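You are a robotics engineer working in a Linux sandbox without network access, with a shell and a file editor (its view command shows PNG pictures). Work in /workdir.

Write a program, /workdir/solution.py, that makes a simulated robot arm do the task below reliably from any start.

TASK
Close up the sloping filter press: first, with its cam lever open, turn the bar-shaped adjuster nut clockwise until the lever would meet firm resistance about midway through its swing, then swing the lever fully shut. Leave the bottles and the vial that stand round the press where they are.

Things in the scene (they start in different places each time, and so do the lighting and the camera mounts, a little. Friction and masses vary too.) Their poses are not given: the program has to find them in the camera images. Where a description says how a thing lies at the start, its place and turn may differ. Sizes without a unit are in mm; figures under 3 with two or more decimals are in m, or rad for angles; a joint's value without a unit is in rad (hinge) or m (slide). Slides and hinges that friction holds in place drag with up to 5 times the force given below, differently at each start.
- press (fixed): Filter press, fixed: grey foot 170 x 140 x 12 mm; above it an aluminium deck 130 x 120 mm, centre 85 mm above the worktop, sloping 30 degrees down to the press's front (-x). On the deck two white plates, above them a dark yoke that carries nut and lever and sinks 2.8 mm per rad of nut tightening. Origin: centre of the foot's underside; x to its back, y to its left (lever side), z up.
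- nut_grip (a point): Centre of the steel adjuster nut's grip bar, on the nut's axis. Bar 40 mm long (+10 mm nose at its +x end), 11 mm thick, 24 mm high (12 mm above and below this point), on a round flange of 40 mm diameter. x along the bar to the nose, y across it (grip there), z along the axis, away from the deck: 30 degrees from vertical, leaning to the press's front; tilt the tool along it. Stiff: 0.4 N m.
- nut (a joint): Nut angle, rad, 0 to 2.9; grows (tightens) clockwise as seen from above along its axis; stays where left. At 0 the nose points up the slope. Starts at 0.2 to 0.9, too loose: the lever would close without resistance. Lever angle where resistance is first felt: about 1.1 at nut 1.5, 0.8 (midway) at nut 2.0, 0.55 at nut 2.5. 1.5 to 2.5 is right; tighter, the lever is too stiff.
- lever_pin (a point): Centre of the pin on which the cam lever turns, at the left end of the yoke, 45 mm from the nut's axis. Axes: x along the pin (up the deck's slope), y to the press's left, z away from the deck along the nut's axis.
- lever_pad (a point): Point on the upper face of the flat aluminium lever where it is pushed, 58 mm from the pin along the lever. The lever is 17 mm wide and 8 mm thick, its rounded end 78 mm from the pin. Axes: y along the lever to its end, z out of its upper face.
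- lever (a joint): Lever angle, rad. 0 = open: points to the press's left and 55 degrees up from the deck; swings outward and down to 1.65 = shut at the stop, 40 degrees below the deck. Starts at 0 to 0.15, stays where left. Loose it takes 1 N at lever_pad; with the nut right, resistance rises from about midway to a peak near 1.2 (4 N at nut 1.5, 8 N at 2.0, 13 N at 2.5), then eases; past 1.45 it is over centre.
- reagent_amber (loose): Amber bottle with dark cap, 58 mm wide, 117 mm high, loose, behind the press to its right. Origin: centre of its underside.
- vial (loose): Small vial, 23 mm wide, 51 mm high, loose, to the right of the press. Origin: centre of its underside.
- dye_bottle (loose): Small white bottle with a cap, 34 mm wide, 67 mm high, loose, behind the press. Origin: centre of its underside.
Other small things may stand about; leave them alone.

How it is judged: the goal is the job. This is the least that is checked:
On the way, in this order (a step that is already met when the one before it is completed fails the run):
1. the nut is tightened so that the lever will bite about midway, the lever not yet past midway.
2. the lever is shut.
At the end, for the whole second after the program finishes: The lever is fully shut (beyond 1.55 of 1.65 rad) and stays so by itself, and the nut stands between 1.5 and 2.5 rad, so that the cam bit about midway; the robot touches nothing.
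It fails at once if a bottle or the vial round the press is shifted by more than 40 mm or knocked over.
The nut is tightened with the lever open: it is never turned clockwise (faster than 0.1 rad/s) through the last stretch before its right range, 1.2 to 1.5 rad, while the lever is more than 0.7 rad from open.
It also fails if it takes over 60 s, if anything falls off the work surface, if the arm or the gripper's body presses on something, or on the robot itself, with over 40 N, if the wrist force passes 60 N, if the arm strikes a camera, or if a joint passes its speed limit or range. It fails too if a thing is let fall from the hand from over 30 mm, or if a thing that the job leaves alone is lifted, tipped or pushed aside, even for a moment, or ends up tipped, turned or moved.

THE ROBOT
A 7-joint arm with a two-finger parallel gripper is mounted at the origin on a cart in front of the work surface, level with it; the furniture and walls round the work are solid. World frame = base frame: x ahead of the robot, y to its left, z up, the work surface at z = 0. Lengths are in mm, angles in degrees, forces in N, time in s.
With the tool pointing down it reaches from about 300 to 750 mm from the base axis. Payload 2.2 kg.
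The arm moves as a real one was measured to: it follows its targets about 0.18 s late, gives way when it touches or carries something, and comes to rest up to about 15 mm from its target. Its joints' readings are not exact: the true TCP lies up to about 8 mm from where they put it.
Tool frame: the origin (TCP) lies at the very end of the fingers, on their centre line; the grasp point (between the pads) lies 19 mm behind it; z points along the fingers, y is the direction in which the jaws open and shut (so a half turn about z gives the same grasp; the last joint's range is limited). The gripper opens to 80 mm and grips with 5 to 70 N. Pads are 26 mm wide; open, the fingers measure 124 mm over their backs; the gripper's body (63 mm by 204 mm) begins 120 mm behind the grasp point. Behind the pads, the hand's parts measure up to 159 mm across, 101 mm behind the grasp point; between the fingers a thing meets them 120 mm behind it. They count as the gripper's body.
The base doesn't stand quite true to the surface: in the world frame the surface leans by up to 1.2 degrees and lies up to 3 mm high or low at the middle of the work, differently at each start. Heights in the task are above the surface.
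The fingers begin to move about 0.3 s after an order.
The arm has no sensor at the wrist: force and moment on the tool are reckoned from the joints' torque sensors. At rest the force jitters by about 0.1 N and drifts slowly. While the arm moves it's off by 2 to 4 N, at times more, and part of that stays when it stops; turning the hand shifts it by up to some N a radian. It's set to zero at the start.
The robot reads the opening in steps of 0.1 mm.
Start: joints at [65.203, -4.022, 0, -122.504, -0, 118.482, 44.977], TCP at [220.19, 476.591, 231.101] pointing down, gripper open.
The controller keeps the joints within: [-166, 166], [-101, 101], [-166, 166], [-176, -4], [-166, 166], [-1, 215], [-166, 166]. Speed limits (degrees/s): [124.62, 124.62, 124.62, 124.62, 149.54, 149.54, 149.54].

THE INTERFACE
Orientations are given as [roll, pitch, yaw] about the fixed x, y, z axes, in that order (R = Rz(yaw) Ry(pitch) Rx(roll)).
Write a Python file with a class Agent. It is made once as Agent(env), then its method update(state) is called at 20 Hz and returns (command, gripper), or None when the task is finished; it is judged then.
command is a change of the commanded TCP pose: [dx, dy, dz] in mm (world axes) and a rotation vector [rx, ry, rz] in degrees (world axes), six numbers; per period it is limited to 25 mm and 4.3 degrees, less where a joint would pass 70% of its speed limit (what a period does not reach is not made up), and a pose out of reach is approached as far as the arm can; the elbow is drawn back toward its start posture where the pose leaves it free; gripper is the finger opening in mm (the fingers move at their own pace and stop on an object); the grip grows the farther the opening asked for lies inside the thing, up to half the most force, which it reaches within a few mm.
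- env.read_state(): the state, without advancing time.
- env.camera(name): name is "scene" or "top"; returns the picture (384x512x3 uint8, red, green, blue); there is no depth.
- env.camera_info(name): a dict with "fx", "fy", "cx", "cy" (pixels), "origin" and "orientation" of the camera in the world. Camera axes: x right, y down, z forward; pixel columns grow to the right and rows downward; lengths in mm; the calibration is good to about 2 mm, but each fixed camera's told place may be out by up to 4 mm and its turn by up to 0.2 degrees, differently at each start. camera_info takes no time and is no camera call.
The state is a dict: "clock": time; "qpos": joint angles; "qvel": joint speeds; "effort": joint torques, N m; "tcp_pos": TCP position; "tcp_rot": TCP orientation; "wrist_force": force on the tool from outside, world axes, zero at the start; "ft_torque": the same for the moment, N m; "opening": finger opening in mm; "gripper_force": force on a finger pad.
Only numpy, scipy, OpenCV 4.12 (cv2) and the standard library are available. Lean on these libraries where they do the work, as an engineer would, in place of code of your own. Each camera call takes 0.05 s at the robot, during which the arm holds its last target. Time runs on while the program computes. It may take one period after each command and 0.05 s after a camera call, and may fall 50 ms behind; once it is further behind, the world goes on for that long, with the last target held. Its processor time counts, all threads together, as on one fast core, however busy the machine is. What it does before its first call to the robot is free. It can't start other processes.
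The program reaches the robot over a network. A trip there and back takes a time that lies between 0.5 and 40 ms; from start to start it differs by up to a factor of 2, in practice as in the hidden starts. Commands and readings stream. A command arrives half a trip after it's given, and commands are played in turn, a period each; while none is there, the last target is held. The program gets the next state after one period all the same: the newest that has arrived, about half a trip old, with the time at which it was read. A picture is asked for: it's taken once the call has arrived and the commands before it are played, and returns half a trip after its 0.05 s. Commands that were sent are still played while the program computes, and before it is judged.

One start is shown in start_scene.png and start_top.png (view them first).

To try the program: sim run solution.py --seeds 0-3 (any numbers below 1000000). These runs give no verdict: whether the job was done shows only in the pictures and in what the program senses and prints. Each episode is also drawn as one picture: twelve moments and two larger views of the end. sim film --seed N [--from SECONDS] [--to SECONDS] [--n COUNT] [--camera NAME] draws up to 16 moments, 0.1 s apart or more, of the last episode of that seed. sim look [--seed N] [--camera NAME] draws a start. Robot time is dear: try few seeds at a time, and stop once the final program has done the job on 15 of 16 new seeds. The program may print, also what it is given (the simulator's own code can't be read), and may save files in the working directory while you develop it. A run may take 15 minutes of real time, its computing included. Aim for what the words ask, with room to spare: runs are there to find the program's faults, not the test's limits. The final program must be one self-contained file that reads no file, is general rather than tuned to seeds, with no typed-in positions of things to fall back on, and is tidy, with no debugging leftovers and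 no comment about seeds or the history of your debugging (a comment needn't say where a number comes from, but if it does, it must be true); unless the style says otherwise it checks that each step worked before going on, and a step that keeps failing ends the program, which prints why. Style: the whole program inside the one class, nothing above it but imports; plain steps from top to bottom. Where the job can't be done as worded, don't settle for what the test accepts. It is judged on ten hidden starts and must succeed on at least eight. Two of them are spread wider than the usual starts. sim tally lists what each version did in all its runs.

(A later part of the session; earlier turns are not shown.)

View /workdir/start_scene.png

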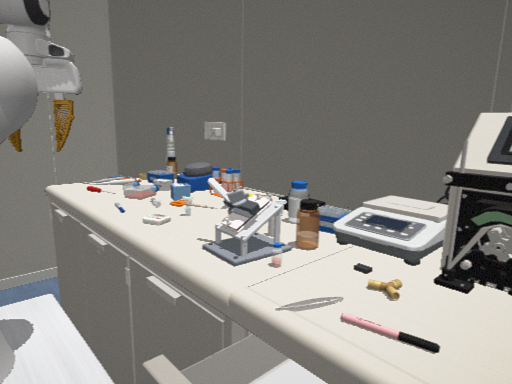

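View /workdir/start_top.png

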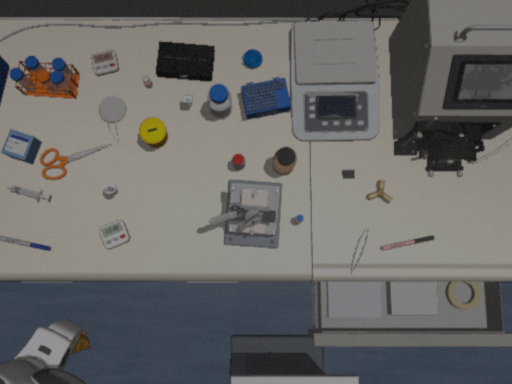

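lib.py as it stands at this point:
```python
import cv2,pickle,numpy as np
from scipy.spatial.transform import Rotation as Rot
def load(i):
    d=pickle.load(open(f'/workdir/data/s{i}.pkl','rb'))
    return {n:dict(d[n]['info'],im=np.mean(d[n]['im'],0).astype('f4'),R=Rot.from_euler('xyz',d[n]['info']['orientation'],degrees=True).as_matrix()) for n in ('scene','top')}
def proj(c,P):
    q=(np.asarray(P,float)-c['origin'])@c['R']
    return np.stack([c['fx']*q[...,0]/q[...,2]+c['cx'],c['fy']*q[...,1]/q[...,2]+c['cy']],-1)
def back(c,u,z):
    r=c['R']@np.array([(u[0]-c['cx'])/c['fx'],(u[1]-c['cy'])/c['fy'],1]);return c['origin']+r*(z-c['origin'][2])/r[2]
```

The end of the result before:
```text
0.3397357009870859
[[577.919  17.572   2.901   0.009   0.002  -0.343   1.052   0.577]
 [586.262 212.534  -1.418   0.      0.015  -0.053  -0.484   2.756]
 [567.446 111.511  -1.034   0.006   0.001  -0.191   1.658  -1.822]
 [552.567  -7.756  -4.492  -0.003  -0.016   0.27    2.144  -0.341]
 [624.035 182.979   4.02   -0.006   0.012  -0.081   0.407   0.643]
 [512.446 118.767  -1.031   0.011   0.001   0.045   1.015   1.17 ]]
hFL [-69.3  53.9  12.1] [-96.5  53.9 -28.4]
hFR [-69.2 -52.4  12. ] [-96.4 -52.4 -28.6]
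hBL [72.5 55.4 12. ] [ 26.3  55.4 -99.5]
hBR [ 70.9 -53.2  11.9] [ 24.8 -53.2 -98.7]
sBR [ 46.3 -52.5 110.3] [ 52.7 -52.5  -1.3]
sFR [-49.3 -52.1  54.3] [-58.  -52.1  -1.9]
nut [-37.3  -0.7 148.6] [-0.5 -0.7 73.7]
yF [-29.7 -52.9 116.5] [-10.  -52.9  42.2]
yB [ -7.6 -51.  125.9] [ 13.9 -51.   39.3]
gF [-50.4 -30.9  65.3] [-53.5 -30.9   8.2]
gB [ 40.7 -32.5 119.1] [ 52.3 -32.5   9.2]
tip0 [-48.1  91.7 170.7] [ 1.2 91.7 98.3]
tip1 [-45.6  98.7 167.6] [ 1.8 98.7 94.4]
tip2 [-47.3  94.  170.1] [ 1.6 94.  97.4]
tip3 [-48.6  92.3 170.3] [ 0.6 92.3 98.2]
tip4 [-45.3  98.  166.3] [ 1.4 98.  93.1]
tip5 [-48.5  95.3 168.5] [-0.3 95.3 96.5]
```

```bash
cd /workdir; cat > vis.py <<'E'
import itertools

import cv2
import numpy as np
from scipy.ndimage import map_coordinates
from scipy.optimize import minimize
from scipy.spatial.transform import Rotation


class Agent:
    SLOPE = Rotation.from_euler("y", -30, degrees=True)
    DECK_HEIGHT = 85.0
    GRIP_HEIGHT = 63.0
    PIN_HEIGHT = 38.0
    PIN_OFFSET = 45.0
    SINK = 2.8
    LEVER_RISE = np.radians(55)
    G=dict(dz0=-8,dz1=0,dx0=-65,dx1=65,px=53,py=32,pz=12,yx=14,yy=-53,yz0=-6,yz1=5,nz0=-4,nz1=4,ny=3,lz0=-4,lz1=4,gh=63,ph=38,lx=48,ly=52,lr=5)

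    def look(self, name):
        """One camera's calibration, with the colour gradients of its (denoised) picture."""
        view = dict(self.env.camera_info(name))
        view["turn"] = Rotation.from_euler("xyz", view["orientation"], degrees=True).as_matrix()
        picture = np.mean([self.env.camera(name) for _ in range(2)], axis=0, dtype=np.float32)
        view["log"] = np.log(picture + 20)
        smooth = cv2.GaussianBlur(view["log"], (0, 0), 0.6)
        view["gradient"] = np.dstack([cv2.Sobel(smooth, -1, 1, 0), cv2.Sobel(smooth, -1, 0, 1)]) / 8
        return view

    @staticmethod
    def project(view, points):
        seen = (points - view["origin"]) @ view["turn"]
        return seen[..., :2] / seen[..., 2:] * (view["fx"], view["fy"]) + (view["cx"], view["cy"])

    def deck_frame(self, pose):
        """Origin and turn of the deck frame for a press pose (x, y, z, yaw)."""
        return pose[:3] + (0, 0, self.DECK_HEIGHT), Rotation.from_euler("z", pose[3]) * self.SLOPE

    def boxes(self, nut, lever):
        """The press as boxes in the deck frame: name -> (origin, turn, low corner, high corner)."""
        g=self.G
        level = Rotation.identity()
        grip = (0, 0, g['gh'] - self.SINK * nut), Rotation.from_euler("z", -nut)
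        pin = (0, self.PIN_OFFSET, g['ph'] - self.SINK * nut)
        return {
            "foot": ((0, 0, 0), self.SLOPE.inv(), (-85, -70, -85), (85, 70, -73)),
            "deck": ((0, 0, 0), level, (g['dx0'], -60, g['dz0']), (g['dx1'], 60, g['dz1'])),
            "plates": ((0, 0, 0), level, (-g['px'], -g['py'], g['dz1']), (g['px'], g['py'], g['pz'])),
            "yoke": (pin, level, (-g['yx'], g['yy']-45, g['yz0']), (g['yx'], 0, g['yz1'])),
            "bar": (*grip, (-20, -5.5, -12), (20, 5.5, 12)),
            "nose": (*grip, (20, -g['ny'], g['nz0']), (30, g['ny'], g['nz1'])),
            "lever": (pin, Rotation.from_euler("x", self.LEVER_RISE - lever), (-8.5, 0, g['lz0']), (8.5, 77, g['lz1'])),
        }

    def edges(self, view, pose, nut, lever, parts):
        """Points on the edges of the parts that the camera can see, and the edges' directions."""
        boxes = self.boxes(nut, lever)
        points, directions = [], []
        for origin, turn, low, high in (boxes[part] for part in parts):
            corners = np.array(list(itertools.product(*zip(low, high))), float)
            for a, b in itertools.combinations(corners, 2):
                if np.count_nonzero(a != b) == 1:
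                    length = np.linalg.norm(b - a)
                    count = int(np.ceil(length / 3))
                    points.append(origin + turn.apply(np.linspace(a, b, 2 * count + 1)[1::2]))
                    directions.append(np.tile(turn.apply(b - a) / length, (count, 1)))
        points, directions = np.vstack(points), np.vstack(directions)
        deck_origin, deck_turn = self.deck_frame(pose)
        eye = deck_turn.inv().apply(view["origin"] - deck_origin)
        visible = np.ones(len(points), bool)
        for origin, turn, low, high in boxes.values():
            start, ray = turn.inv().apply(points - origin), turn.inv().apply(eye - points)
            cuts = (np.array([np.add(low, 0.2), np.subtract(high, 0.2)])[:, None] - start) / ray
            visible &= np.maximum(cuts.min(0).max(1), 0) > cuts.max(0).min(1)
        return points[visible], directions[visible]

    def match(self, view, pose, edges):
        """How well the edges lie on edges of the picture, 0 to 1."""
        origin, turn = self.deck_frame(pose)
        points, directions = edges
        pixels = self.project(view, origin + turn.apply(points))
        along = self.project(view, origin + turn.apply(points + directions)) - pixels
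        length = np.linalg.norm(along, axis=1)
        du, dv = along.T / length
        gradient = np.array([map_coordinates(view["gradient"][..., k], pixels.T[::-1], order=1) for k in range(6)])
        across = np.linalg.norm(gradient[:3] * dv - gradient[3:] * du, axis=0)
        lengthwise = np.linalg.norm(gradient[:3] * du + gradient[3:] * dv, axis=0)
        strength = np.maximum(across - lengthwise, 0)
        return np.average(strength / (strength + 0.12), weights=length)

    def candidates(self, view):
        """Poses at which the top picture shows a dark rectangle of the foot's size, best first."""
        step = 2.5
        x, y = np.meshgrid(np.arange(250, 950, step), np.arange(-600, 600, step), indexing="ij")
        pixels = self.project(view, np.dstack([x, y, np.full_like(x, 10)])).astype(np.float32)
        plan = cv2.GaussianBlur(cv2.remap(view["log"].mean(2), pixels, None, cv2.INTER_LINEAR, borderMode=cv2.BORDER_REPLICATE), (0, 0), 1)
        slopes = np.dstack(np.gradient(plan))
        slopes /= np.linalg.norm(slopes, axis=2, keepdims=True) + 0.03
        u, v = np.mgrid[-48:49, -48:49] * step
        yaws = np.radians(np.arange(-60, 61, 3))
        scores = []
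        for yaw in yaws:
            c, s = np.cos(yaw), np.sin(yaw)
            outside = np.maximum(abs(c * u + s * v) - 85, abs(c * v - s * u) - 70)
            outline = np.gradient(np.tanh(outside / step))
            scores.append(sum(cv2.filter2D(slopes[..., k], -1, outline[k]) for k in range(2)))
        scores = np.array(scores)
        poses = []
        for _ in range(4):
            k, i, j = np.unravel_index(scores.argmax(), scores.shape)
            poses.append(np.array([x[i, j], y[i, j], 0, yaws[k]])); self.dbg.append(round(float(scores.max())))
            scores[:, np.hypot(x - x[i, j], y - y[i, j]) < 12] = 0
        return poses

    def fit(self, view, pose, moves, reach):
        """Slide the model along the given pose changes to where it matches best: (match, pose)."""
        edges = self.edges(view, pose, 0.55, 0, ("foot", "deck", "plates", "yoke"))
        def cost(amounts): return -self.match(view, pose + np.dot(amounts, moves), edges)
        start = np.array(min(itertools.product(*(range(-r, r + 1) for r in reach)), key=cost), float)
        simplex = np.vstack([start, start + 0.5 * np.eye(len(start))])
        best = minimize(cost, start, method="Nelder-Mead", options={"initial_simplex": simplex, "xatol": 0.03})
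        return -best.fun, pose + best.x @ moves
E
cat > tv.py <<'E'
import sys,time,glob;from lib import *
import vis
class Env:
    def __init__(s,i):s.d=pickle.load(open(f'data/s{i}.pkl','rb'));s.k=0
    def camera_info(s,n):return s.d[n]['info']
    def camera(s,n):s.k+=1;return s.d[n]['im'][s.k%len(s.d[n]['im'])]
np.set_printoptions(precision=3,suppress=True,linewidth=200)
B=np.load('ba.npy');S=[]
for i in range(6):
    a=vis.Agent();a.env=Env(i);a.dbg=[];t=time.process_time()
    top,sc=a.look('top'),a.look('scene')
    F=[a.fit(top,p,np.array([[2.5,0,0,0],[0,2.5,0,0],[0,0,0,.03]]),(1,1,1)) for p in a.candidates(top)]
    m,p=max(F,key=lambda f:f[0])
    d=p[:2]-sc['origin'][:2];d/=np.linalg.norm(d)
    m2,p2=a.fit(sc,p,np.array([[-d[1]*2.5,d[0]*2.5,0,0],[0,0,2.5,0],[0,0,0,.03]]),(6,6,0))
    V=[(top,p),(sc,p2)]
    N=np.arange(0,2.9,.04);sn=np.array([[a.match(v,q,a.edges(v,q,n,0,('bar','nose'))) for v,q in V] for n in N])
    n=N[sn.sum(1).argmax()]
    L=np.arange(-.1,1.8,.03);sl=np.array([[a.match(v,q,a.edges(v,q,n,l,('lever',))) if l<.5 or v is top else 0 for v,q in V] for l in L])
    l=L[sl.sum(1).argmax()]
    print(i,a.dbg,np.array([f[0] for f in F]),p,round(m2,2),p2,B[i,[0,1,2,5]],'\n   nut',N[sn.argmax(0)],n,sn.max(0),'lever',L[sl.argmax(0)],sl.max(0),time.process_time()-t)
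    S.append((V,n,l))
pickle.dump(S,open('fit.pkl','wb'))
E
python3 tv.py
cat > geo.py <<'E'
from lib import *
import vis
S=pickle.load(open('fit.pkl','rb'));S=[list(s) for s in S];a=vis.Agent()
parts=dict(d=('deck',),p=('plates',),y=('yoke',),n=('nose',),g=('bar',),l=('lever',))
for it in range(2):
  for k in ['dz0','dz1','dx0','dx1','px','py','pz','yx','yy','yz0','yz1','gh','nz0','nz1','ny']:
    g0=a.G[k];r=[];X=g0+np.arange(-5,5.1,1.)
    if k=='ny':X=np.arange(1.5,6)
    for x in X:
        a.G[k]=x;r.append(np.mean([a.match(v,q,a.edges(v,q,n,l,parts[k[0]])) for V,n,l in S for v,q in V]))
    a.G[k]=X[np.argmax(r)] if k[0]!='n' else g0
    if it:print(k,X[np.argmax(r)],np.round(r,2))
T=[]
for V,n,l in S[2:4]:
    r=[]
    for v,q in V:
        o,t=a.deck_frame(q);u=a.project(v,o).astype(int)-55
        im=cv2.resize(np.clip((np.exp(v['log'])-20)[u[1]:u[1]+110,u[0]:u[0]+110,::-1],0,255).astype('u1'),None,fx=8,fy=8,interpolation=cv2.INTER_CUBIC)
        for p in (a.project(v,o+t.apply(a.edges(v,q,n,l,list(a.boxes(0,0)))[0]))-u+.5)*8:cv2.circle(im,tuple(p.astype(int).tolist()),2,(0,0,255),-1)
        r.append(im)
    T.append(cv2.hconcat(r))
cv2.imwrite('z.png',cv2.vconcat(T))
E
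python3 geo.py
```

View /workdir/z.png

```text
0 [235, 232, 228, 215] [0.391 0.203 0.186 0.136] [577.39   15.538   0.     -0.336] 0.38 [577.631  15.304   1.441  -0.357] [577.919  17.572   2.901  -0.343] 
   nut [0.48 0.52] 0.52 [0.239 0.255] lever [ 0.02 -0.1 ] [0.198 0.451] 1.1147631900000001
1 [282, 229, 226, 222] [0.433 0.209 0.187 0.246] [580.403 214.431   0.     -0.048] 0.44 [586.53  210.083  -1.445  -0.082] [586.262 212.534  -1.418  -0.053] 
   nut [1.84 0.  ] 0.36 [0.221 0.286] lever [0.23 0.14] [0.307 0.706] 1.0203686790000002
2 [255, 234, 231, 225] [0.44  0.196 0.208 0.146] [571.859 107.297   0.     -0.194] 0.38 [567.419 110.969  -2.931  -0.194] [567.446 111.511  -1.034  -0.191] 
   nut [1.76 0.  ] 0.28 [0.277 0.269] lever [ 0.05 -0.07] [0.376 0.412] 1.0047490300000002
3 [321, 229, 224, 215] [0.425 0.196 0.209 0.124] [552.354 -13.48    0.      0.265] 0.49 [548.615  -9.749  -4.993   0.285] [552.567  -7.756  -4.492   0.27 ] 
   nut [0.48 0.32] 0.36 [0.341 0.363] lever [0.08 0.05] [0.241 0.537] 1.0101186599999998
4 [232, 228, 227, 203] [0.412 0.203 0.187 0.162] [623.699 183.418   0.     -0.076] 0.46 [624.855 182.476   2.053  -0.097] [624.035 182.979   4.02   -0.081] 
   nut [1.8  0.76] 0.76 [0.249 0.334] lever [0.26 0.08] [0.258 0.623] 1.0183504999999995
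5 [314, 236, 233, 215] [0.455 0.193 0.212 0.271] [509.846 116.617   0.      0.049] 0.49 [512.338 114.787  -1.137   0.028] [512.446 118.767  -1.031   0.045] 
   nut [1.8  0.32] 0.24 [0.262 0.423] lever [0.44 0.08] [0.3   0.621] 1.0309386790000001
dz0 -2.0 [0.43 0.44 0.44 0.44 0.46 0.48 0.48 0.48 0.47 0.44 0.42]
dz1 -2.0 [0.45 0.45 0.45 0.46 0.48 0.48 0.48 0.46 0.45 0.43 0.41]
dx0 -64.0 [0.43 0.44 0.46 0.48 0.49 0.48 0.47 0.46 0.45 0.44 0.42]
dx1 65.0 [0.43 0.44 0.45 0.47 0.48 0.49 0.48 0.47 0.45 0.43 0.44]
px 56.0 [0.24 0.26 0.28 0.31 0.33 0.34 0.34 0.33 0.31 0.29 0.28]
py 31.0 [0.22 0.24 0.27 0.3  0.32 0.34 0.33 0.32 0.3  0.28 0.27]
pz 13.0 [0.28 0.24 0.26 0.3  0.32 0.34 0.33 0.32 0.31 0.29 0.27]
yx 13.0 [0.31 0.34 0.36 0.39 0.41 0.43 0.43 0.41 0.39 0.37 0.34]
yy -52.0 [0.39 0.39 0.41 0.42 0.42 0.43 0.43 0.42 0.42 0.41 0.39]
yz0 -6.0 [0.4  0.41 0.42 0.42 0.43 0.43 0.42 0.42 0.41 0.41 0.4 ]
yz1 4.0 [0.38 0.39 0.4  0.41 0.42 0.43 0.43 0.41 0.4  0.4  0.38]
gh 63.0 [0.27 0.27 0.28 0.29 0.3  0.3  0.29 0.28 0.26 0.24 0.23]
nz0 -3.0 [0.18 0.18 0.17 0.16 0.17 0.18 0.18 0.18 0.17 0.17 0.18]
nz1 2.0 [0.18 0.18 0.18 0.19 0.18 0.18 0.17 0.16 0.15 0.15 0.15]
ny 2.5 [0.17 0.18 0.18 0.16 0.15]
```

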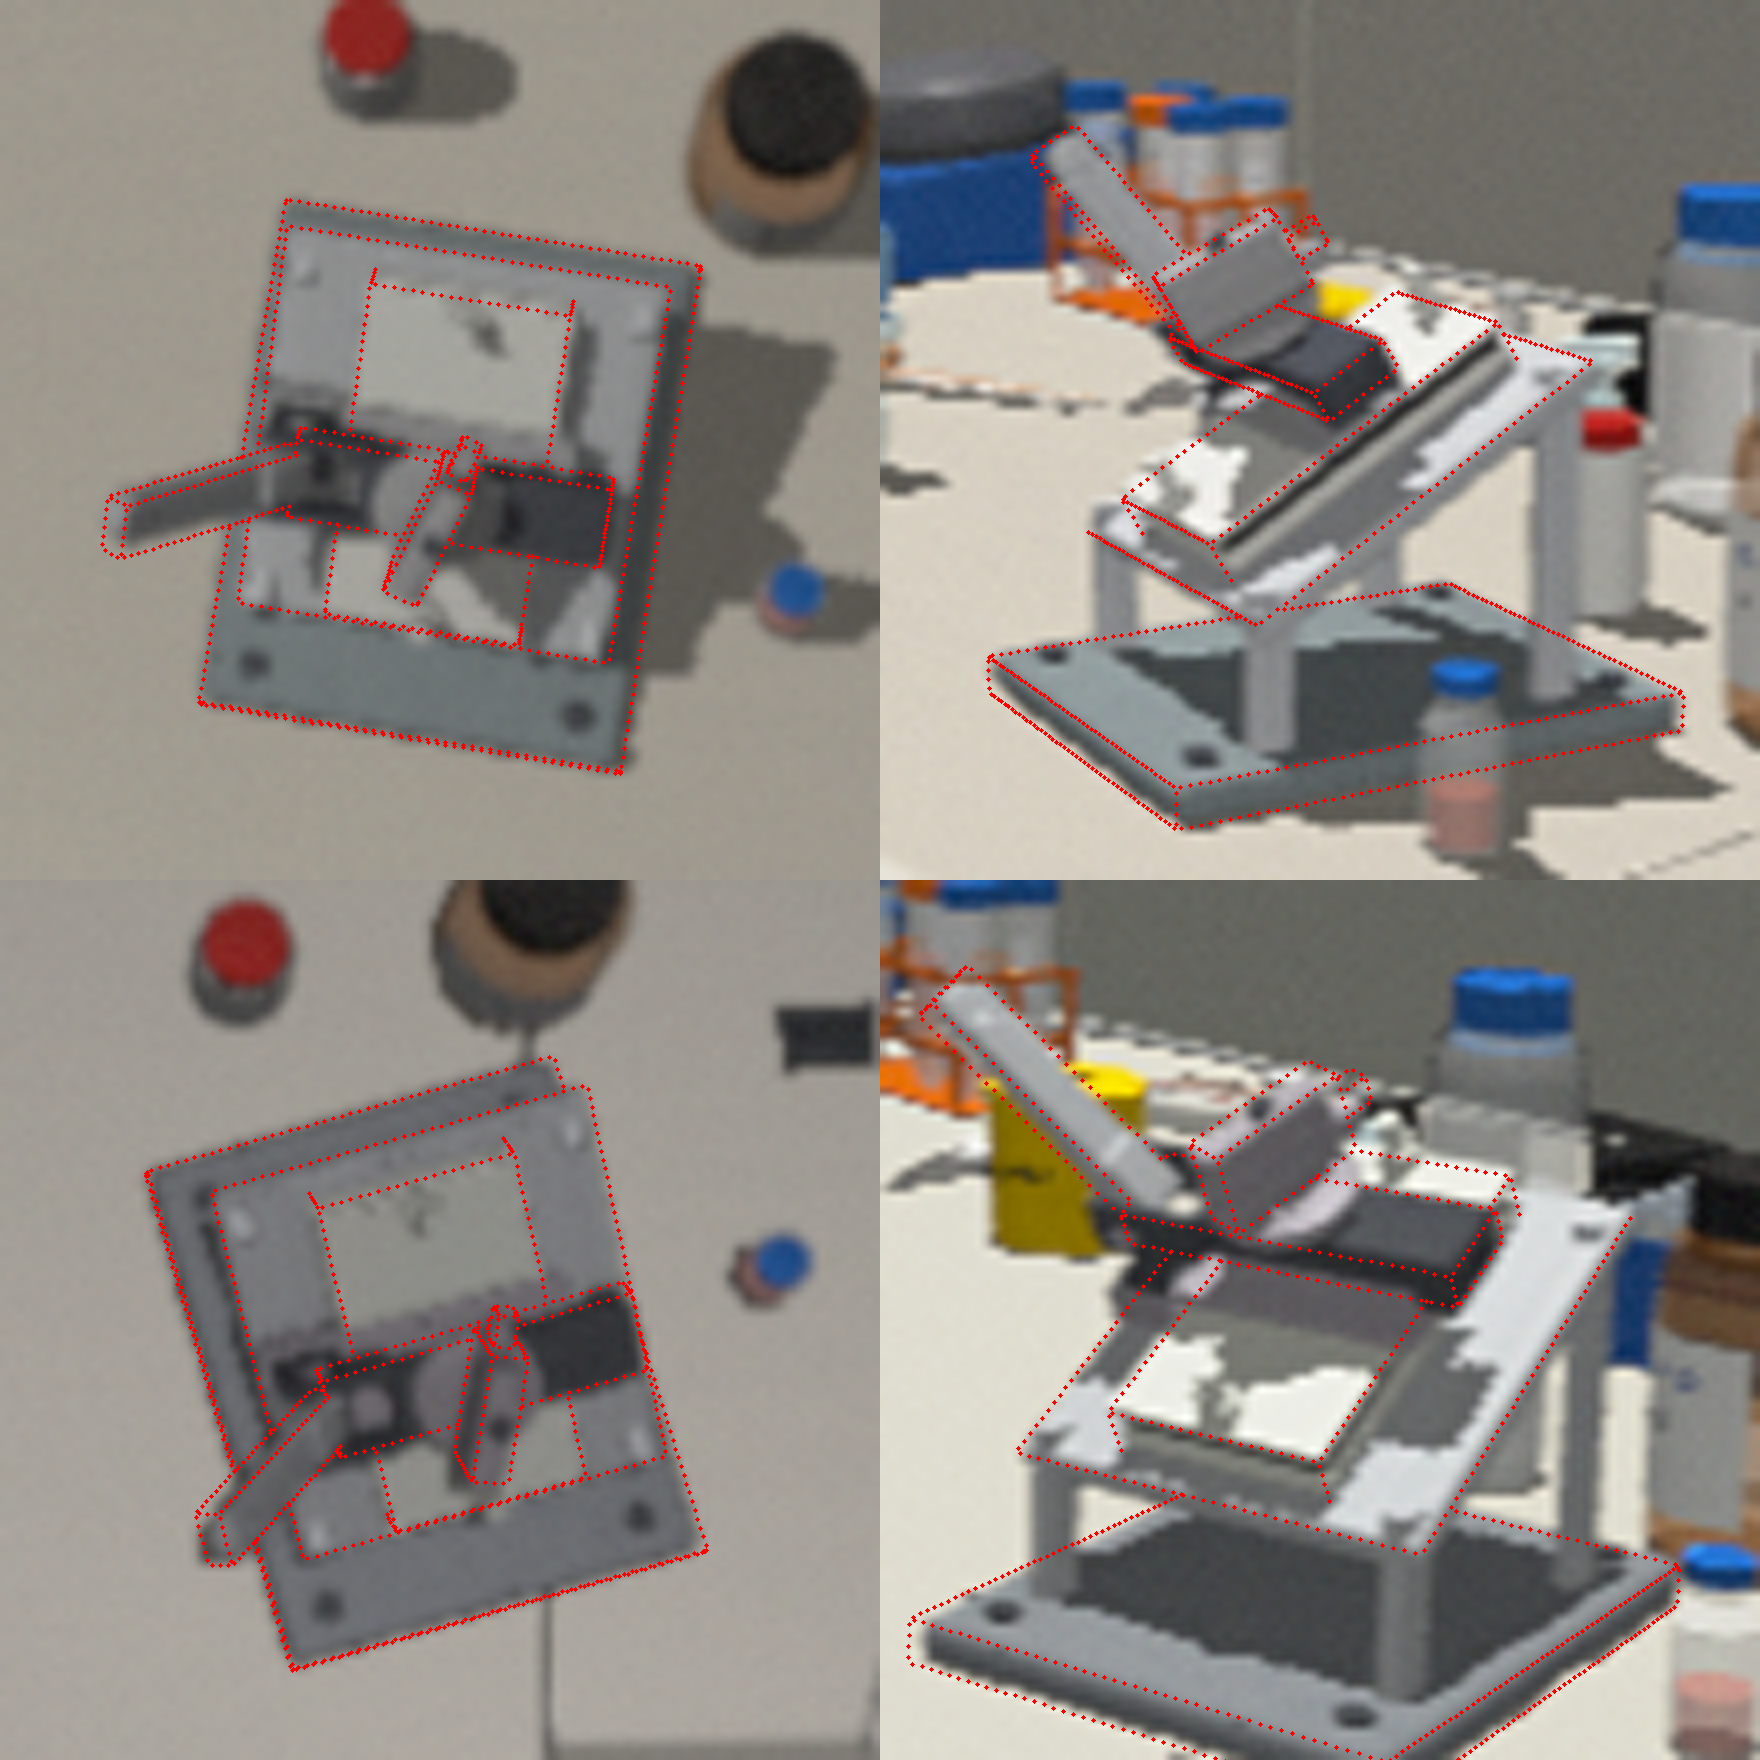

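```bash
cd /workdir; python3 - <<'E'
s=open('vis.py').read()
s=s.replace("dz0=-8,dz1=0,dx0=-65,dx1=65,px=53,py=32,pz=12,yx=14,yy=-53,yz0=-6,yz1=5,nz0=-4,nz1=4","dz0=-6,dz1=-1,dx0=-65,dx1=65,px=56,py=31,pz=13,yx=13,yy=-52,yz0=-6,yz1=4,nz0=-6,nz1=2")
a=s.index("            outside = ");b=s.index("        scores = np.array(scores)")
s=s[:a]+'''            sides = []
            for nx, ny, distance, half in ((c, s, 85, 70), (-c, -s, 85, 70), (-s, c, 70, 85), (s, -c, 70, 85)):
                line = np.exp(-((nx * u + ny * v - distance) / step) ** 2) * (abs(nx * v - ny * u) < half)
                sides.append(cv2.filter2D(slopes @ np.float32([nx, ny]), -1, line / line.sum()))
            scores.append(np.mean(sides, axis=0) + np.min(sides, axis=0))
'''+s[b:]
s=s.replace("round(float(scores.max()))","round(float(scores.max()),2)")
open('vis.py','w').write(s)
E
python3 tv.py
cp vis.py exp.py; cat >> exp.py <<'E'

    def __init__(self, env):
        self.env = env; self.dbg=[]; self.log=[]; self.tag='start'; self.pics={}
        self.steps = self.job()

    def update(self, state):
        self.state = state
        r = next(self.steps, None)
        if r is None:
            import pickle; pickle.dump((self.log,self.pics,self.origin,self.turn.as_matrix()),open('/workdir/data/exp.pkl','wb'))
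        return r

    def tool(self, angle):
        return self.turn * Rotation.from_euler("xz", [np.pi, np.pi - angle])
    def here(self): return self.turn.inv().apply(self.state['tcp_pos']-self.origin)
    def hand(self): return Rotation.from_euler('xyz',self.state['tcp_rot'],degrees=True)
    def force(self): return self.turn.inv().apply(self.state['wrist_force'])
    def send(self,p,r):
        d=self.turn.apply(p-self.p); w=(r*self.r.inv()).as_rotvec(degrees=True)
        self.p,self.r=np.array(p,float),r
        s=self.state
        def ang(r): return (self.turn.inv()*r*Rotation.from_euler('xz',[np.pi,np.pi]).inv()).as_euler('zxy')*(-1,1,1)
        self.log.append((self.tag,s['clock'],self.p,self.here(),ang(r),ang(self.hand()),self.force(),self.turn.inv().apply(s['ft_torque']),s['opening'],s['gripper_force'],s['qpos']))
        yield np.r_[d,w],self.opening
    def move(self,p,r,T):
        p0,r0=self.p,self.r; w=(r*r0.inv()).as_rotvec()
        for t in np.linspace(0,1,int(T*20)+1)[1:]:
            s=t*t*(3-2*t)
            yield from self.send(p0+(p-p0)*s,Rotation.from_rotvec(w*s)*r0)
    def wait(self,T): yield from self.move(self.p,self.r,T)
    def settle(self,p,r,T):
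        for _ in range(int(T*20)):
            yield from self.send(self.p+.12*(p-self.here()),Rotation.from_rotvec(.12*(r*self.hand().inv()).as_rotvec())*self.r)
    def snap(self,k): self.pics[k]=({n:(self.env.camera_info(n),self.env.camera(n)) for n in('scene','top')},self.state)
    def job(a):
        top,sc=a.look('top'),a.look('scene')
        m,p=max([a.fit(top,p,np.array([[2.5,0,0,0],[0,2.5,0,0],[0,0,0,.03]]),(1,1,1)) for p in a.candidates(top)],key=lambda f:f[0])
        d=p[:2]-sc['origin'][:2];d/=np.linalg.norm(d)
        m2,p2=a.fit(sc,p,np.array([[-d[1]*2.5,d[0]*2.5,0,0],[0,0,2.5,0]]),(6,6))
        n=max(np.arange(.2,.91,.05),key=lambda n:sum(a.match(v,q,a.edges(v,q,n,0,('bar','nose'))) for v,q in [(top,p),(sc,p2)]))
        print(p,p2,n)
        a.origin,a.turn=a.deck_frame(.35*p+.65*p2)
        a.p,a.r,a.opening=a.here(),a.hand(),44
        g=np.array([0,0,63-2.8*n]);up=np.array([0,0,1.])
        a.tag='fly';yield from a.move(g+150*up,a.tool(n),3)
        yield from a.move(g+55*up,a.tool(n),1)
        a.tag='wait';yield from a.wait(.7)
        a.tag='settle';yield from a.settle(g+55*up,a.tool(n),1.5)
        a.snap('hover')
        a.tag='down';yield from a.move(a.p-53*up,a.r,1.2)
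        a.tag='wait';yield from a.wait(.4)
        a.tag='settle';yield from a.settle(g+2*up,a.tool(n),1)
        a.snap('down')
        a.tag='close';a.opening=0;yield from a.wait(1.5)
        a.snap('closed')
        c=a.here();a.tag='open';a.opening=22;yield from a.wait(.6);yield from a.settle(c,a.tool(n),.6)
        a.tag='touch';f0=a.force()
        for _ in range(60):
            if (a.force()-f0)[2]>8:break
            yield from a.send(a.p-.6*up,a.r)
        yield from a.wait(.3)
        a.snap('touch')
        a.tag='back';yield from a.settle(a.here()+2*up,a.tool(n),1)
        a.tag='close';a.opening=0;f0=a.force();yield from a.wait(1)
        a.tag='turn'
        for _ in range(int((2-n)/.025)):
            f=a.force()-f0;f=np.sign(f)*np.maximum(abs(f)-2,0)
            yield from a.send(a.p-.07*up+np.clip(.06*f,-1,1),Rotation.from_rotvec(a.turn.apply(-.025*up))*a.r)
        a.tag='wait';yield from a.wait(.8)
        a.snap('turned')
        a.tag='open';a.opening=36;yield from a.wait(1)
        a.tag='up';yield from a.move(a.p+70*up,a.r,1)
        a.opening=0;yield from a.move(a.p,a.tool(np.pi),1.5);yield from a.wait(.3)
        a.snap('end')
E
cat > pl.py <<'E'
import pickle,sys,numpy as np
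L=pickle.load(open(sys.argv[1],'rb'))[0]
f=lambda v,w=6,p=1:' '.join(f'{x:{w}.{p}f}' for x in v)
for i,l in enumerate(L):
    if i%int(sys.argv[2])==0 and (l[0] in sys.argv[3:] or len(sys.argv)==3 and l[0]!='fly'):print(f'{l[0][:7]:7}{l[1]:5.1f}|{f(l[2],5)}|{f(l[3],5)}|{l[4][0]:5.2f}|{f(l[5],5,2)}|{f(l[6],5)}|{f(l[7],5,2)}|{l[8]:4.1f} {l[9]:2.0f} q7 {l[10][6]:.0f}')
E
sim run exp.py --seeds 0; python3 pl.py data/exp.pkl 4
```

```text
0 [0.92, 0.87, 0.82, 0.78] [0.404 0.186 0.175 0.135] [577.471  14.922   0.     -0.337] 0.41 [577.637  14.762   1.527  -0.353] [577.919  17.572   2.901  -0.343] 
   nut [0.44 0.56] 0.52 [0.253 0.273] lever [ 0.02 -0.1 ] [0.205 0.456] 1.5670716500000001
1 [1.14, 0.86, 0.83, 0.81] [0.449 0.192 0.175 0.251] [580.313 214.333   0.     -0.046] 0.46 [586.857 209.69   -1.458  -0.075] [586.262 212.534  -1.418  -0.053] 
   nut [2. 0.] 0.28 [0.221 0.277] lever [0.26 0.11] [0.296 0.705] 1.5128324689999997
2 [1.02, 0.87, 0.87, 0.82] [0.44  0.189 0.18  0.147] [571.77  107.336   0.     -0.193] 0.39 [567.967 110.48   -3.741  -0.194] [567.446 111.511  -1.034  -0.191] 
   nut [1.76 0.48] 0.44 [0.279 0.249] lever [ 0.05 -0.1 ] [0.377 0.423] 1.5222314099999998
3 [1.31, 0.87, 0.86, 0.78] [0.44  0.188 0.182 0.23 ] [551.938 -13.468   0.      0.269] 0.51 [548.655 -10.195  -4.386   0.278] [552.567  -7.756  -4.492   0.27 ] 
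   nut [0.48 0.28] 0.48 [0.34  0.343] lever [0.08 0.05] [0.242 0.534] 1.5126566090000004
4 [0.91, 0.87, 0.8, 0.66] [0.424 0.187 0.175 0.236] [623.641 183.211   0.     -0.074] 0.48 [624.888 182.196   2.464  -0.09 ] [624.035 182.979   4.02   -0.081] 
   nut [1.88 0.68] 0.68 [0.252 0.343] lever [0.26 0.08] [0.25  0.615] 1.5421005200000009
5 [1.37, 0.88, 0.86, 0.85] [0.472 0.196 0.272 0.179] [509.688 116.246   0.      0.048] 0.52 [512.162 114.429  -1.108   0.053] [512.446 118.767  -1.031   0.045] 
   nut [1.84 0.24] 0.24 [0.267 0.411] lever [0.44 0.02] [0.308 0.602] 1.5503209299999998
seed 0: ran (27.08 s, 1.37 s of it while the program computed)
  peaks (forces smoothed over 0.04 s; joint_speed as a share of its limit): {'wrist_N': 20.45, 'joint_speed': 0.39}
  printed:
    [ 5.77473212e+02  1.49320555e+01  0.00000000e+00 -3.37002698e-01] [ 5.77324833e+02  1.50761241e+01  1.59801483e+00 -3.37002698e-01] 0.44999999999999996
seed 0 drawn, picture: /workdir/pics/film_7_0.png
1 run
wait     5.6|  0.0   0.0 116.7| -7.7  -1.7 130.4| 0.45| 0.46  0.01  0.01| -6.5  -4.2  -1.3|-0.71  1.96 -0.04|44.0  0 q7 -48
wait     5.8|  0.0   0.0 116.7|-10.6  -2.5 118.6| 0.45| 0.45  0.01  0.02| -6.1  -4.1  -1.1|-0.67  1.90 -0.03|44.0  0 q7 -48
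wait     6.0|  0.0   0.0 116.7| -8.9  -2.3 118.3| 0.45| 0.45  0.00  0.01| -6.0  -3.8  -0.9|-0.62  1.88 -0.06|44.0  0 q7 -48
wait     6.2|  0.0   0.0 116.7| -7.4  -2.6 118.9| 0.45| 0.45  0.00  0.01| -6.0  -3.9  -1.9|-0.58  1.85 -0.06|44.0  0 q7 -48
settle   6.4|  2.3   1.1 115.9| -6.0  -3.2 119.3| 0.45| 0.44 -0.00  0.00| -6.0  -3.5  -1.6|-0.53  1.86 -0.08|44.0  0 q7 -48
settle   6.6|  4.7   2.7 114.6| -4.5  -3.3 119.4| 0.46| 0.44 -0.00 -0.00| -6.2  -3.6  -1.1|-0.55  1.92 -0.10|44.0  0 q7 -48
settle   6.8|  6.3   4.1 113.5| -2.5  -2.5 118.6| 0.46| 0.45 -0.00 -0.00| -6.8  -3.3  -1.1|-0.49  2.06 -0.14|44.0  0 q7 -48
settle   7.0|  7.0   4.8 113.0| -0.8  -0.9 117.3| 0.46| 0.45 -0.00 -0.00| -7.2  -3.7  -1.1|-0.59  2.10 -0.13|44.0  0 q7 -48
settle   7.2|  7.1   4.8 113.1| -0.0   0.4 116.4| 0.45| 0.46 -0.00 -0.00| -7.0  -3.0  -0.5|-0.49  2.10 -0.14|44.0  0 q7 -48
settle   7.4|  7.0   4.4 113.4|  0.2   1.0 116.0| 0.45| 0.46 -0.00 -0.00| -6.8  -3.5  -1.1|-0.54  2.04 -0.12|44.0  0 q7 -48
settle   7.6|  6.9   3.9 113.7|  0.4   1.1 116.2| 0.44| 0.47 -0.00 -0.00| -6.4  -3.0  -1.4|-0.46  1.94 -0.11|44.0  0 q7 -48
down     7.8|  6.6   3.5 113.6|  0.9   0.9 116.2| 0.43| 0.46 -0.00 -0.00| -6.3  -2.8  -1.6|-0.41  1.93 -0.12|44.0  0 q7 -49
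down     8.2|  6.6   3.5 107.9|  1.6   0.5 116.2| 0.43| 0.45 -0.00 -0.00| -5.8  -2.5  -1.5|-0.36  1.86 -0.12|44.0  0 q7 -49
down     8.4|  6.6   3.5  97.1|  1.1   0.5 113.5| 0.43| 0.45 -0.00 -0.00| -5.3  -3.5  -0.2|-0.57  1.80 -0.07|44.0  0 q7 -49
down     8.6|  6.6   3.5  84.1| -1.7   0.3 105.0| 0.43| 0.46  0.00  0.01| -5.6  -2.9   0.4|-0.51  1.88 -0.08|44.0  0 q7 -49
down     8.8|  6.6   3.5  71.8| -2.4  -0.7  92.8| 0.43| 0.44  0.01  0.01| -5.5  -3.7  -0.9|-0.59  1.81 -0.05|44.0  0 q7 -49
down     9.0|  6.6   3.5  63.1| -2.1  -1.7  80.0| 0.43| 0.43  0.00  0.01| -6.1  -5.1   0.2|-0.87  1.95 -0.04|44.0  0 q7 -48
wait     9.2|  6.6   3.5  60.9| -2.2  -1.6  69.6| 0.43| 0.43  0.00  0.01| -6.3  -5.1  -0.0|-0.88  1.98 -0.03|44.0  0 q7 -46
wait     9.4|  6.6   3.5  60.9| -1.9  -1.0  64.6| 0.43| 0.43  0.00  0.01| -5.3  -4.6   0.4|-0.81  1.82 -0.01|44.0  0 q7 -45
settle   9.6|  6.8   3.5  60.8| -1.1  -0.3  64.4| 0.44| 0.43  0.00  0.01| -5.7  -5.1   0.2|-0.90  1.88 -0.02|44.0  0 q7 -45
settle   9.8|  7.2   3.6  60.4| -0.8  -0.1  64.5| 0.44| 0.43  0.00  0.01| -5.6  -5.7   0.1|-0.97  1.86  0.01|44.0  0 q7 -44
settle  10.0|  7.5   3.7  60.1| -0.4  -0.4  64.5| 0.45| 0.44  0.00  0.01| -5.1  -6.1   0.6|-1.06  1.81  0.02|44.0  0 q7 -43
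settle  10.2|  7.6   3.9  59.7| -0.1  -0.5  64.4| 0.45| 0.45 -0.00  0.00| -5.1  -5.4   0.7|-0.95  1.83 -0.00|44.0  0 q7 -41
settle  10.4|  7.6   4.1  59.5|  0.0  -0.3  64.1| 0.45| 0.45 -0.00 -0.00| -4.9  -5.9   0.6|-1.01  1.78  0.03|44.0  0 q7 -40
close   10.6|  7.6   4.2  59.5|  0.1  -0.1  63.8| 0.45| 0.45 -0.00 -0.00| -5.2  -5.4   0.7|-0.92  1.84  0.02|44.0  0 q7 -40
close   10.9|  7.6   4.2  59.5|  0.2   0.0  63.6| 0.45| 0.45 -0.00 -0.00| -5.0  -5.4   0.8|-0.93  1.81  0.01|44.0  0 q7 -40
close   11.1|  7.6   4.2  59.5|  0.2   0.0  63.6| 0.45| 0.45 -0.00 -0.00| -5.1  -5.3   0.7|-0.93  1.81  0.01|39.3  0 q7 -40
close   11.3|  7.6   4.2  59.5|  0.2   0.0  63.6| 0.45| 0.45 -0.00 -0.00| -5.2  -5.5   0.6|-0.94  1.82  0.01|20.0  0 q7 -40
close   11.5|  7.6   4.2  59.5|  0.7   1.2  63.8| 0.45| 0.46  0.00 -0.00| -6.7  -6.5   4.7|-1.31  2.30 -0.33| 8.9 35 q7 -40
close   11.7|  7.6   4.2  59.5|  0.7   1.2  63.7| 0.45| 0.46  0.00 -0.00| -6.8  -6.0   5.3|-1.19  2.33 -0.28| 8.9 35 q7 -40
close   11.9|  7.6   4.2  59.5|  0.7   1.2  63.7| 0.45| 0.46  0.00 -0.00| -6.6  -6.0   5.1|-1.18  2.31 -0.28| 8.9 35 q7 -40
close   12.1|  7.6   4.2  59.5|  0.7   1.2  63.7| 0.45| 0.46  0.00 -0.00| -6.7  -5.9   5.2|-1.18  2.31 -0.28| 8.9 35 q7 -40
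open    12.4|  7.6   4.2  59.5|  0.7   1.2  63.7| 0.45| 0.46  0.00 -0.00| -6.8  -5.9   5.1|-1.18  2.31 -0.28| 8.9 35 q7 -40
open    12.6|  7.6   4.2  59.5|  0.7   1.2  63.7| 0.45| 0.46  0.00 -0.00| -6.7  -5.9   5.2|-1.19  2.31 -0.29| 8.9 35 q7 -40
open    12.8|  7.6   4.2  59.5|  0.4   1.0  63.4| 0.45| 0.46  0.00 -0.00| -4.8  -4.3  -0.1|-0.73  1.74 -0.01|20.6  0 q7 -40
open    13.0|  7.7   4.2  59.6|  0.4   1.2  63.4| 0.45| 0.46  0.00 -0.00| -4.6  -4.6  -0.0|-0.77  1.71 -0.00|22.0  0 q7 -40
open    13.2|  7.9   4.2  59.7|  0.3   1.3  63.5| 0.44| 0.46  0.00 -0.00| -4.6  -4.7  -0.0|-0.77  1.69  0.00|22.0  0 q7 -40
open    13.4|  8.1   4.0  59.8|  0.2   1.6  63.6| 0.44| 0.46  0.00 -0.00| -5.0  -4.8   0.1|-0.82  1.80 -0.00|22.0  0 q7 -40
touch   13.6|  8.2   3.9  58.0|  0.4   1.9  63.7| 0.44| 0.46  0.00 -0.00| -5.0  -5.0   0.1|-0.84  1.78 -0.00|22.0  0 q7 -40
touch   13.8|  8.2   3.9  55.6|  0.4   2.0  63.1| 0.44| 0.46  0.00 -0.00| -5.0  -4.7   0.1|-0.80  1.78 -0.00|22.0  0 q7 -40
touch   14.0|  8.2   3.9  53.2|  0.2   1.4  61.0| 0.44| 0.45  0.00 -0.00| -5.8  -4.1   0.7|-0.71  1.92 -0.07|22.0  0 q7 -40
touch   14.2|  8.2   3.9  50.8|  0.2   0.6  58.5| 0.44| 0.44 -0.00  0.00| -6.0  -3.9   1.3|-0.72  2.00 -0.08|22.0  0 q7 -40
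touch   14.4|  8.2   3.9  48.4|  0.3   0.1  56.1| 0.44| 0.44 -0.00  0.00| -5.8  -4.8   0.9|-0.83  1.94 -0.05|22.0  0 q7 -39
touch   14.6|  8.2   3.9  46.0|  0.2   0.4  53.9| 0.44| 0.44 -0.00  0.00| -5.9  -5.3   0.4|-0.89  1.94 -0.04|22.0  0 q7 -39
touch   14.8|  8.2   3.9  43.6|  0.4   0.6  52.9| 0.44| 0.44 -0.01 -0.00| -6.9  -5.7   3.5|-1.05  2.20 -0.07|22.0  2 q7 -38
touch   15.0|  8.2   3.9  41.2|  0.4   0.6  52.7| 0.44| 0.43 -0.01 -0.00| -7.2  -5.8   4.6|-1.08  2.30 -0.08|22.0  2 q7 -38
touch   15.2|  8.2   3.9  38.8|  0.4   0.6  52.5| 0.44| 0.43 -0.01 -0.01| -7.7  -6.6   7.3|-1.29  2.49 -0.06|22.0  3 q7 -37
touch   15.4|  8.2   3.9  37.6|  0.4   0.6  52.3| 0.44| 0.43 -0.01 -0.01| -8.4  -6.9   9.2|-1.37  2.69 -0.07|22.0  4 q7 -36
touch   15.6|  8.2   3.9  37.6|  0.5   0.6  52.2| 0.44| 0.44 -0.01 -0.01| -9.1  -7.0  10.1|-1.40  2.90 -0.06|22.0  5 q7 -36
back    16.0|  8.2   3.9  38.6|  0.5   0.6  52.2| 0.44| 0.44 -0.01 -0.01| -9.7  -6.8  10.4|-1.34  3.07 -0.07|22.0  5 q7 -36
back    16.2|  8.1   3.9  39.6|  0.7   0.6  52.1| 0.45| 0.44 -0.00 -0.01|-10.8  -6.5  10.7|-1.31  3.40 -0.08|22.0  5 q7 -36
back    16.4|  7.9   3.9  40.6|  0.9   0.6  52.1| 0.46| 0.44 -0.00 -0.01|-11.6  -6.7  11.4|-1.33  3.65 -0.07|22.0  6 q7 -36
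back    16.6|  7.6   3.9  41.5|  1.1   0.9  52.2| 0.46| 0.46 -0.00 -0.01|-10.2  -6.4  10.6|-1.31  3.25 -0.05|22.0  6 q7 -36
back    16.8|  7.2   3.7  42.5|  1.4   1.0  52.2| 0.45| 0.47 -0.00 -0.00|-10.8  -5.9  10.0|-1.25  3.33 -0.08|22.0  5 q7 -36
close   17.0|  7.2   3.7  42.5|  1.6   1.1  52.3| 0.45| 0.47  0.00 -0.00|-10.4  -6.3   9.3|-1.27  3.26 -0.05|22.0  5 q7 -37
close   17.2|  7.2   3.7  42.5|  1.6   1.2  52.3| 0.45| 0.47  0.00  0.00| -8.8  -5.2   8.8|-0.89  2.76 -0.04|20.9  5 q7 -37
close   17.4|  7.2   3.7  42.5|  1.6   0.7  52.5| 0.45| 0.47  0.00  0.00|-11.5  -7.7  11.5|-1.54  3.53 -0.26| 9.2 39 q7 -37
close   17.6|  7.2   3.7  42.5|  1.6   0.7  52.5| 0.45| 0.47  0.00  0.00|-11.6  -8.3  11.8|-1.67  3.58 -0.22| 9.2 39 q7 -37
close   17.8|  7.2   3.7  42.5|  1.6   0.7  52.5| 0.45| 0.47  0.00  0.00|-11.7  -8.2  11.8|-1.67  3.59 -0.22| 9.2 39 q7 -37
turn    18.0|  7.2   3.7  42.2|  1.7   0.6  52.5| 0.55| 0.47  0.00  0.00|-12.3  -7.9  12.2|-1.56  3.81 -0.19| 9.2 39 q7 -37
turn    18.2|  7.2   3.7  42.7|  1.7   0.6  52.5| 0.65| 0.51  0.00  0.00|-12.3  -7.4  15.1|-1.59  3.90  0.31| 9.1 40 q7 -35
turn    18.4|  7.2   3.7  42.5|  1.7   0.6  52.4| 0.75| 0.59  0.00  0.00| -9.9  -6.4   6.7|-1.09  3.12  0.45| 9.2 40 q7 -31
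turn    18.6|  7.4   3.7  42.1|  1.6   0.5  52.1| 0.85| 0.69  0.00  0.00| -8.3  -5.1   7.9|-0.93  2.86  0.46| 9.2 40 q7 -25
turn    18.8|  7.4   3.7  41.7|  1.6   0.5  51.9| 0.95| 0.79  0.00  0.00| -9.7  -3.9   7.3|-0.76  3.06  0.40| 9.2 40 q7 -19
turn    19.0|  7.6   3.7  41.2|  1.5   0.5  51.6| 1.05| 0.89  0.01  0.00| -6.8  -4.1   5.7|-0.77  2.47  0.50| 9.2 40 q7 -13
turn    19.2|  8.1   3.9  40.5|  1.5   0.5  51.3| 1.15| 0.99  0.01  0.00| -6.9  -2.6   6.4|-0.52  2.52  0.45| 9.2 40 q7 -8
turn    19.4|  8.4   4.3  39.9|  1.4   0.5  51.0| 1.25| 1.10  0.01  0.00| -8.4  -3.3   5.9|-0.65  2.70  0.48| 9.2 40 q7 -2
turn    19.6|  9.0   4.9  39.3|  1.4   0.5  50.7| 1.35| 1.20  0.01  0.00| -5.1  -0.2   6.2|-0.13  2.17  0.36| 9.2 40 q7 4
turn    19.8| 10.1   5.9  38.8|  1.3   0.5  50.5| 1.45| 1.30  0.01  0.00| -4.3  -0.3   6.9|-0.15  2.01  0.40| 9.2 40 q7 10
turn    20.0| 11.1   6.7  38.4|  1.3   0.6  50.2| 1.55| 1.40  0.01  0.00| -4.7  -0.7   7.5|-0.24  2.17  0.41| 9.2 40 q7 16
turn    20.2| 12.2   7.5  38.1|  1.3   0.6  49.9| 1.65| 1.50  0.01  0.00| -4.5  -0.4   8.0|-0.26  2.21  0.37| 9.2 40 q7 22
turn    20.4| 13.2   8.1  37.8|  1.3   0.7  49.6| 1.75| 1.60  0.01  0.00| -4.8  -2.7   7.2|-0.71  2.27  0.48| 9.2 40 q7 28
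turn    20.6| 14.4   8.5  37.3|  1.3   0.7  49.4| 1.85| 1.70  0.01 -0.00| -3.0  -2.3   6.6|-0.67  1.98  0.38| 9.2 40 q7 34
turn    20.8| 15.7   9.0  36.9|  1.3   0.7  49.1| 1.95| 1.80  0.01 -0.00| -3.5  -2.0   8.7|-0.65  2.23  0.36| 9.2 40 q7 40
wait    21.0| 16.3   9.2  36.7|  1.3   0.8  48.8| 2.00| 1.90  0.01 -0.00| -4.4  -2.6   8.8|-0.78  2.44  0.37| 9.2 40 q7 46
wait    21.2| 16.3   9.2  36.7|  1.2   0.8  48.6| 2.00| 1.96  0.01 -0.00| -4.2  -3.1   9.5|-0.86  2.44  0.37| 9.2 40 q7 50
wait    21.4| 16.3   9.2  36.7|  1.2   0.8  48.6| 2.00| 1.98  0.01 -0.00| -4.1  -2.7  10.3|-0.78  2.46  0.36| 9.2 40 q7 50
wait    21.6| 16.3   9.2  36.7|  1.2   0.8  48.6| 2.00| 1.98  0.01 -0.00| -4.2  -2.5  10.0|-0.75  2.46  0.34| 9.2 40 q7 51
open    21.9| 16.3   9.2  36.7|  1.2   0.8  48.6| 2.00| 1.98  0.01 -0.00| -4.3  -2.4   9.9|-0.74  2.46  0.34| 9.2 40 q7 51
open    22.1| 16.3   9.2  36.7|  1.2   0.8  48.6| 2.00| 1.98  0.01 -0.00| -4.2  -2.4  10.0|-0.73  2.47  0.35| 9.2 40 q7 51
open    22.3| 16.3   9.2  36.7|  4.4   1.8  49.1| 2.00| 1.99  0.01 -0.00| -0.3   0.2   2.9|-0.10  1.13 -0.03|18.5  1 q7 51
open    22.5| 16.3   9.2  36.7| 12.2  -0.2  48.3| 2.00| 2.00  0.01 -0.01| -0.9  -1.8   9.2|-0.65  1.62 -0.01|35.0  5 q7 51
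open    22.7| 16.3   9.2  36.7| 12.6  -0.3  48.4| 2.00| 2.00  0.01 -0.01| -0.4  -2.4   8.4|-0.88  1.39  0.02|36.0  4 q7 51
up      22.9| 16.3   9.2  38.7| 12.6  -0.3  48.4| 2.00| 2.00  0.01 -0.01| -0.3  -2.2   8.5|-0.85  1.39  0.02|36.0  4 q7 51
up      23.1| 16.3   9.2  51.9| 12.6  -0.2  48.4| 2.00| 2.00  0.01 -0.01| -0.1  -2.9   8.3|-1.03  1.32  0.02|36.0  4 q7 51
up      23.3| 16.3   9.2  71.7| 13.1   2.4  49.9| 2.00| 2.01  0.01 -0.01|  0.2   0.9  -0.6| 0.14  0.99 -0.03|36.0  0 q7 51
up      23.5| 16.3   9.2  91.6| 17.2  11.1  58.8| 2.00| 2.02  0.02 -0.01|  0.6   1.4  -0.7| 0.20  0.93 -0.04|36.0  0 q7 49
up      23.7| 16.3   9.2 104.8| 22.4  14.2  76.8| 2.00| 2.02  0.02 -0.01|  0.9  -1.7   0.4|-0.29  0.90  0.05|36.0  0 q7 45
up      23.9| 16.3   9.2 106.7| 24.9  13.5  94.5| 2.01| 2.02  0.02 -0.02|  0.8  -0.5  -1.8|-0.15  0.85  0.01|36.0  0 q7 42
up      24.1| 16.3   9.2 106.7| 23.5  12.4 101.5| 2.12| 2.03  0.02 -0.02|  0.8  -0.2  -3.2|-0.16  0.77 -0.01|36.0  0 q7 42
up      24.3| 16.3   9.2 106.7| 21.2  12.9 101.5| 2.30| 2.08  0.02 -0.01|  2.3  -0.6  -2.3|-0.19  0.57 -0.04|26.8  0 q7 44
up      24.5| 16.3   9.2 106.7| 20.8  13.1 101.4| 2.51| 2.23  0.02 -0.01|  1.8  -0.7  -0.2|-0.15  0.73 -0.04| 7.0  0 q7 52
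up      24.7| 16.3   9.2 106.7| 20.4  13.1 101.2| 2.74| 2.43  0.01 -0.01|  2.0  -0.0   1.1| 0.07  0.73 -0.09| 0.4  0 q7 62
up      24.9| 16.3   9.2 106.7| 19.8  13.1 100.9| 2.94| 2.65  0.01 -0.00|  2.4  -1.8  -0.3|-0.30  0.63 -0.11| 0.4  0 q7 74
up      25.1| 16.3   9.2 106.7| 19.2  13.0 100.6| 3.09| 2.86  0.01 -0.00|  4.7  -2.6  -1.5|-0.48  0.22 -0.25| 0.4  0 q7 85
up      25.3| 16.3   9.2 106.7| 18.9  12.9 100.4|-3.14| 3.02  0.01  0.00|  5.1  -3.7  -1.0|-0.61  0.19 -0.30| 0.4  0 q7 93
up      25.5| 16.3   9.2 106.7| 18.7  12.8 100.4|-3.14| 3.09  0.01  0.00|  6.1  -3.6  -0.6|-0.59 -0.01 -0.37| 0.4  0 q7 98
```

```bash
cd /workdir; cat > sn.py <<'E'
from lib import *
import sys
L,P,o,R=pickle.load(open(sys.argv[1],'rb'))[:4]
T=[]
for k in sys.argv[2:]:
    info,im=P[k][0]['scene'];c=dict(info,R=Rot.from_euler('xyz',info['orientation'],degrees=True).as_matrix())
    u=proj(c,o+R@[0,10,85]).astype(int)-45
    z=cv2.resize(im[u[1]:u[1]+90,u[0]:u[0]+90,::-1],None,fx=6,fy=6,interpolation=cv2.INTER_CUBIC)
    cv2.circle(z,((proj(c,P[k][1]['tcp_pos'])-u+.5)*6).astype(int).tolist(),3,(0,0,255),-1);cv2.putText(z,k,(400,30),0,.8,(0,255,0),2);T.append(z)
cv2.imwrite('z.png',cv2.vconcat([cv2.hconcat(T[:3]),cv2.hconcat(T[3:])]))
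E
python3 sn.py data/exp.pkl hover down closed touch turned end
```

View /workdir/z.png

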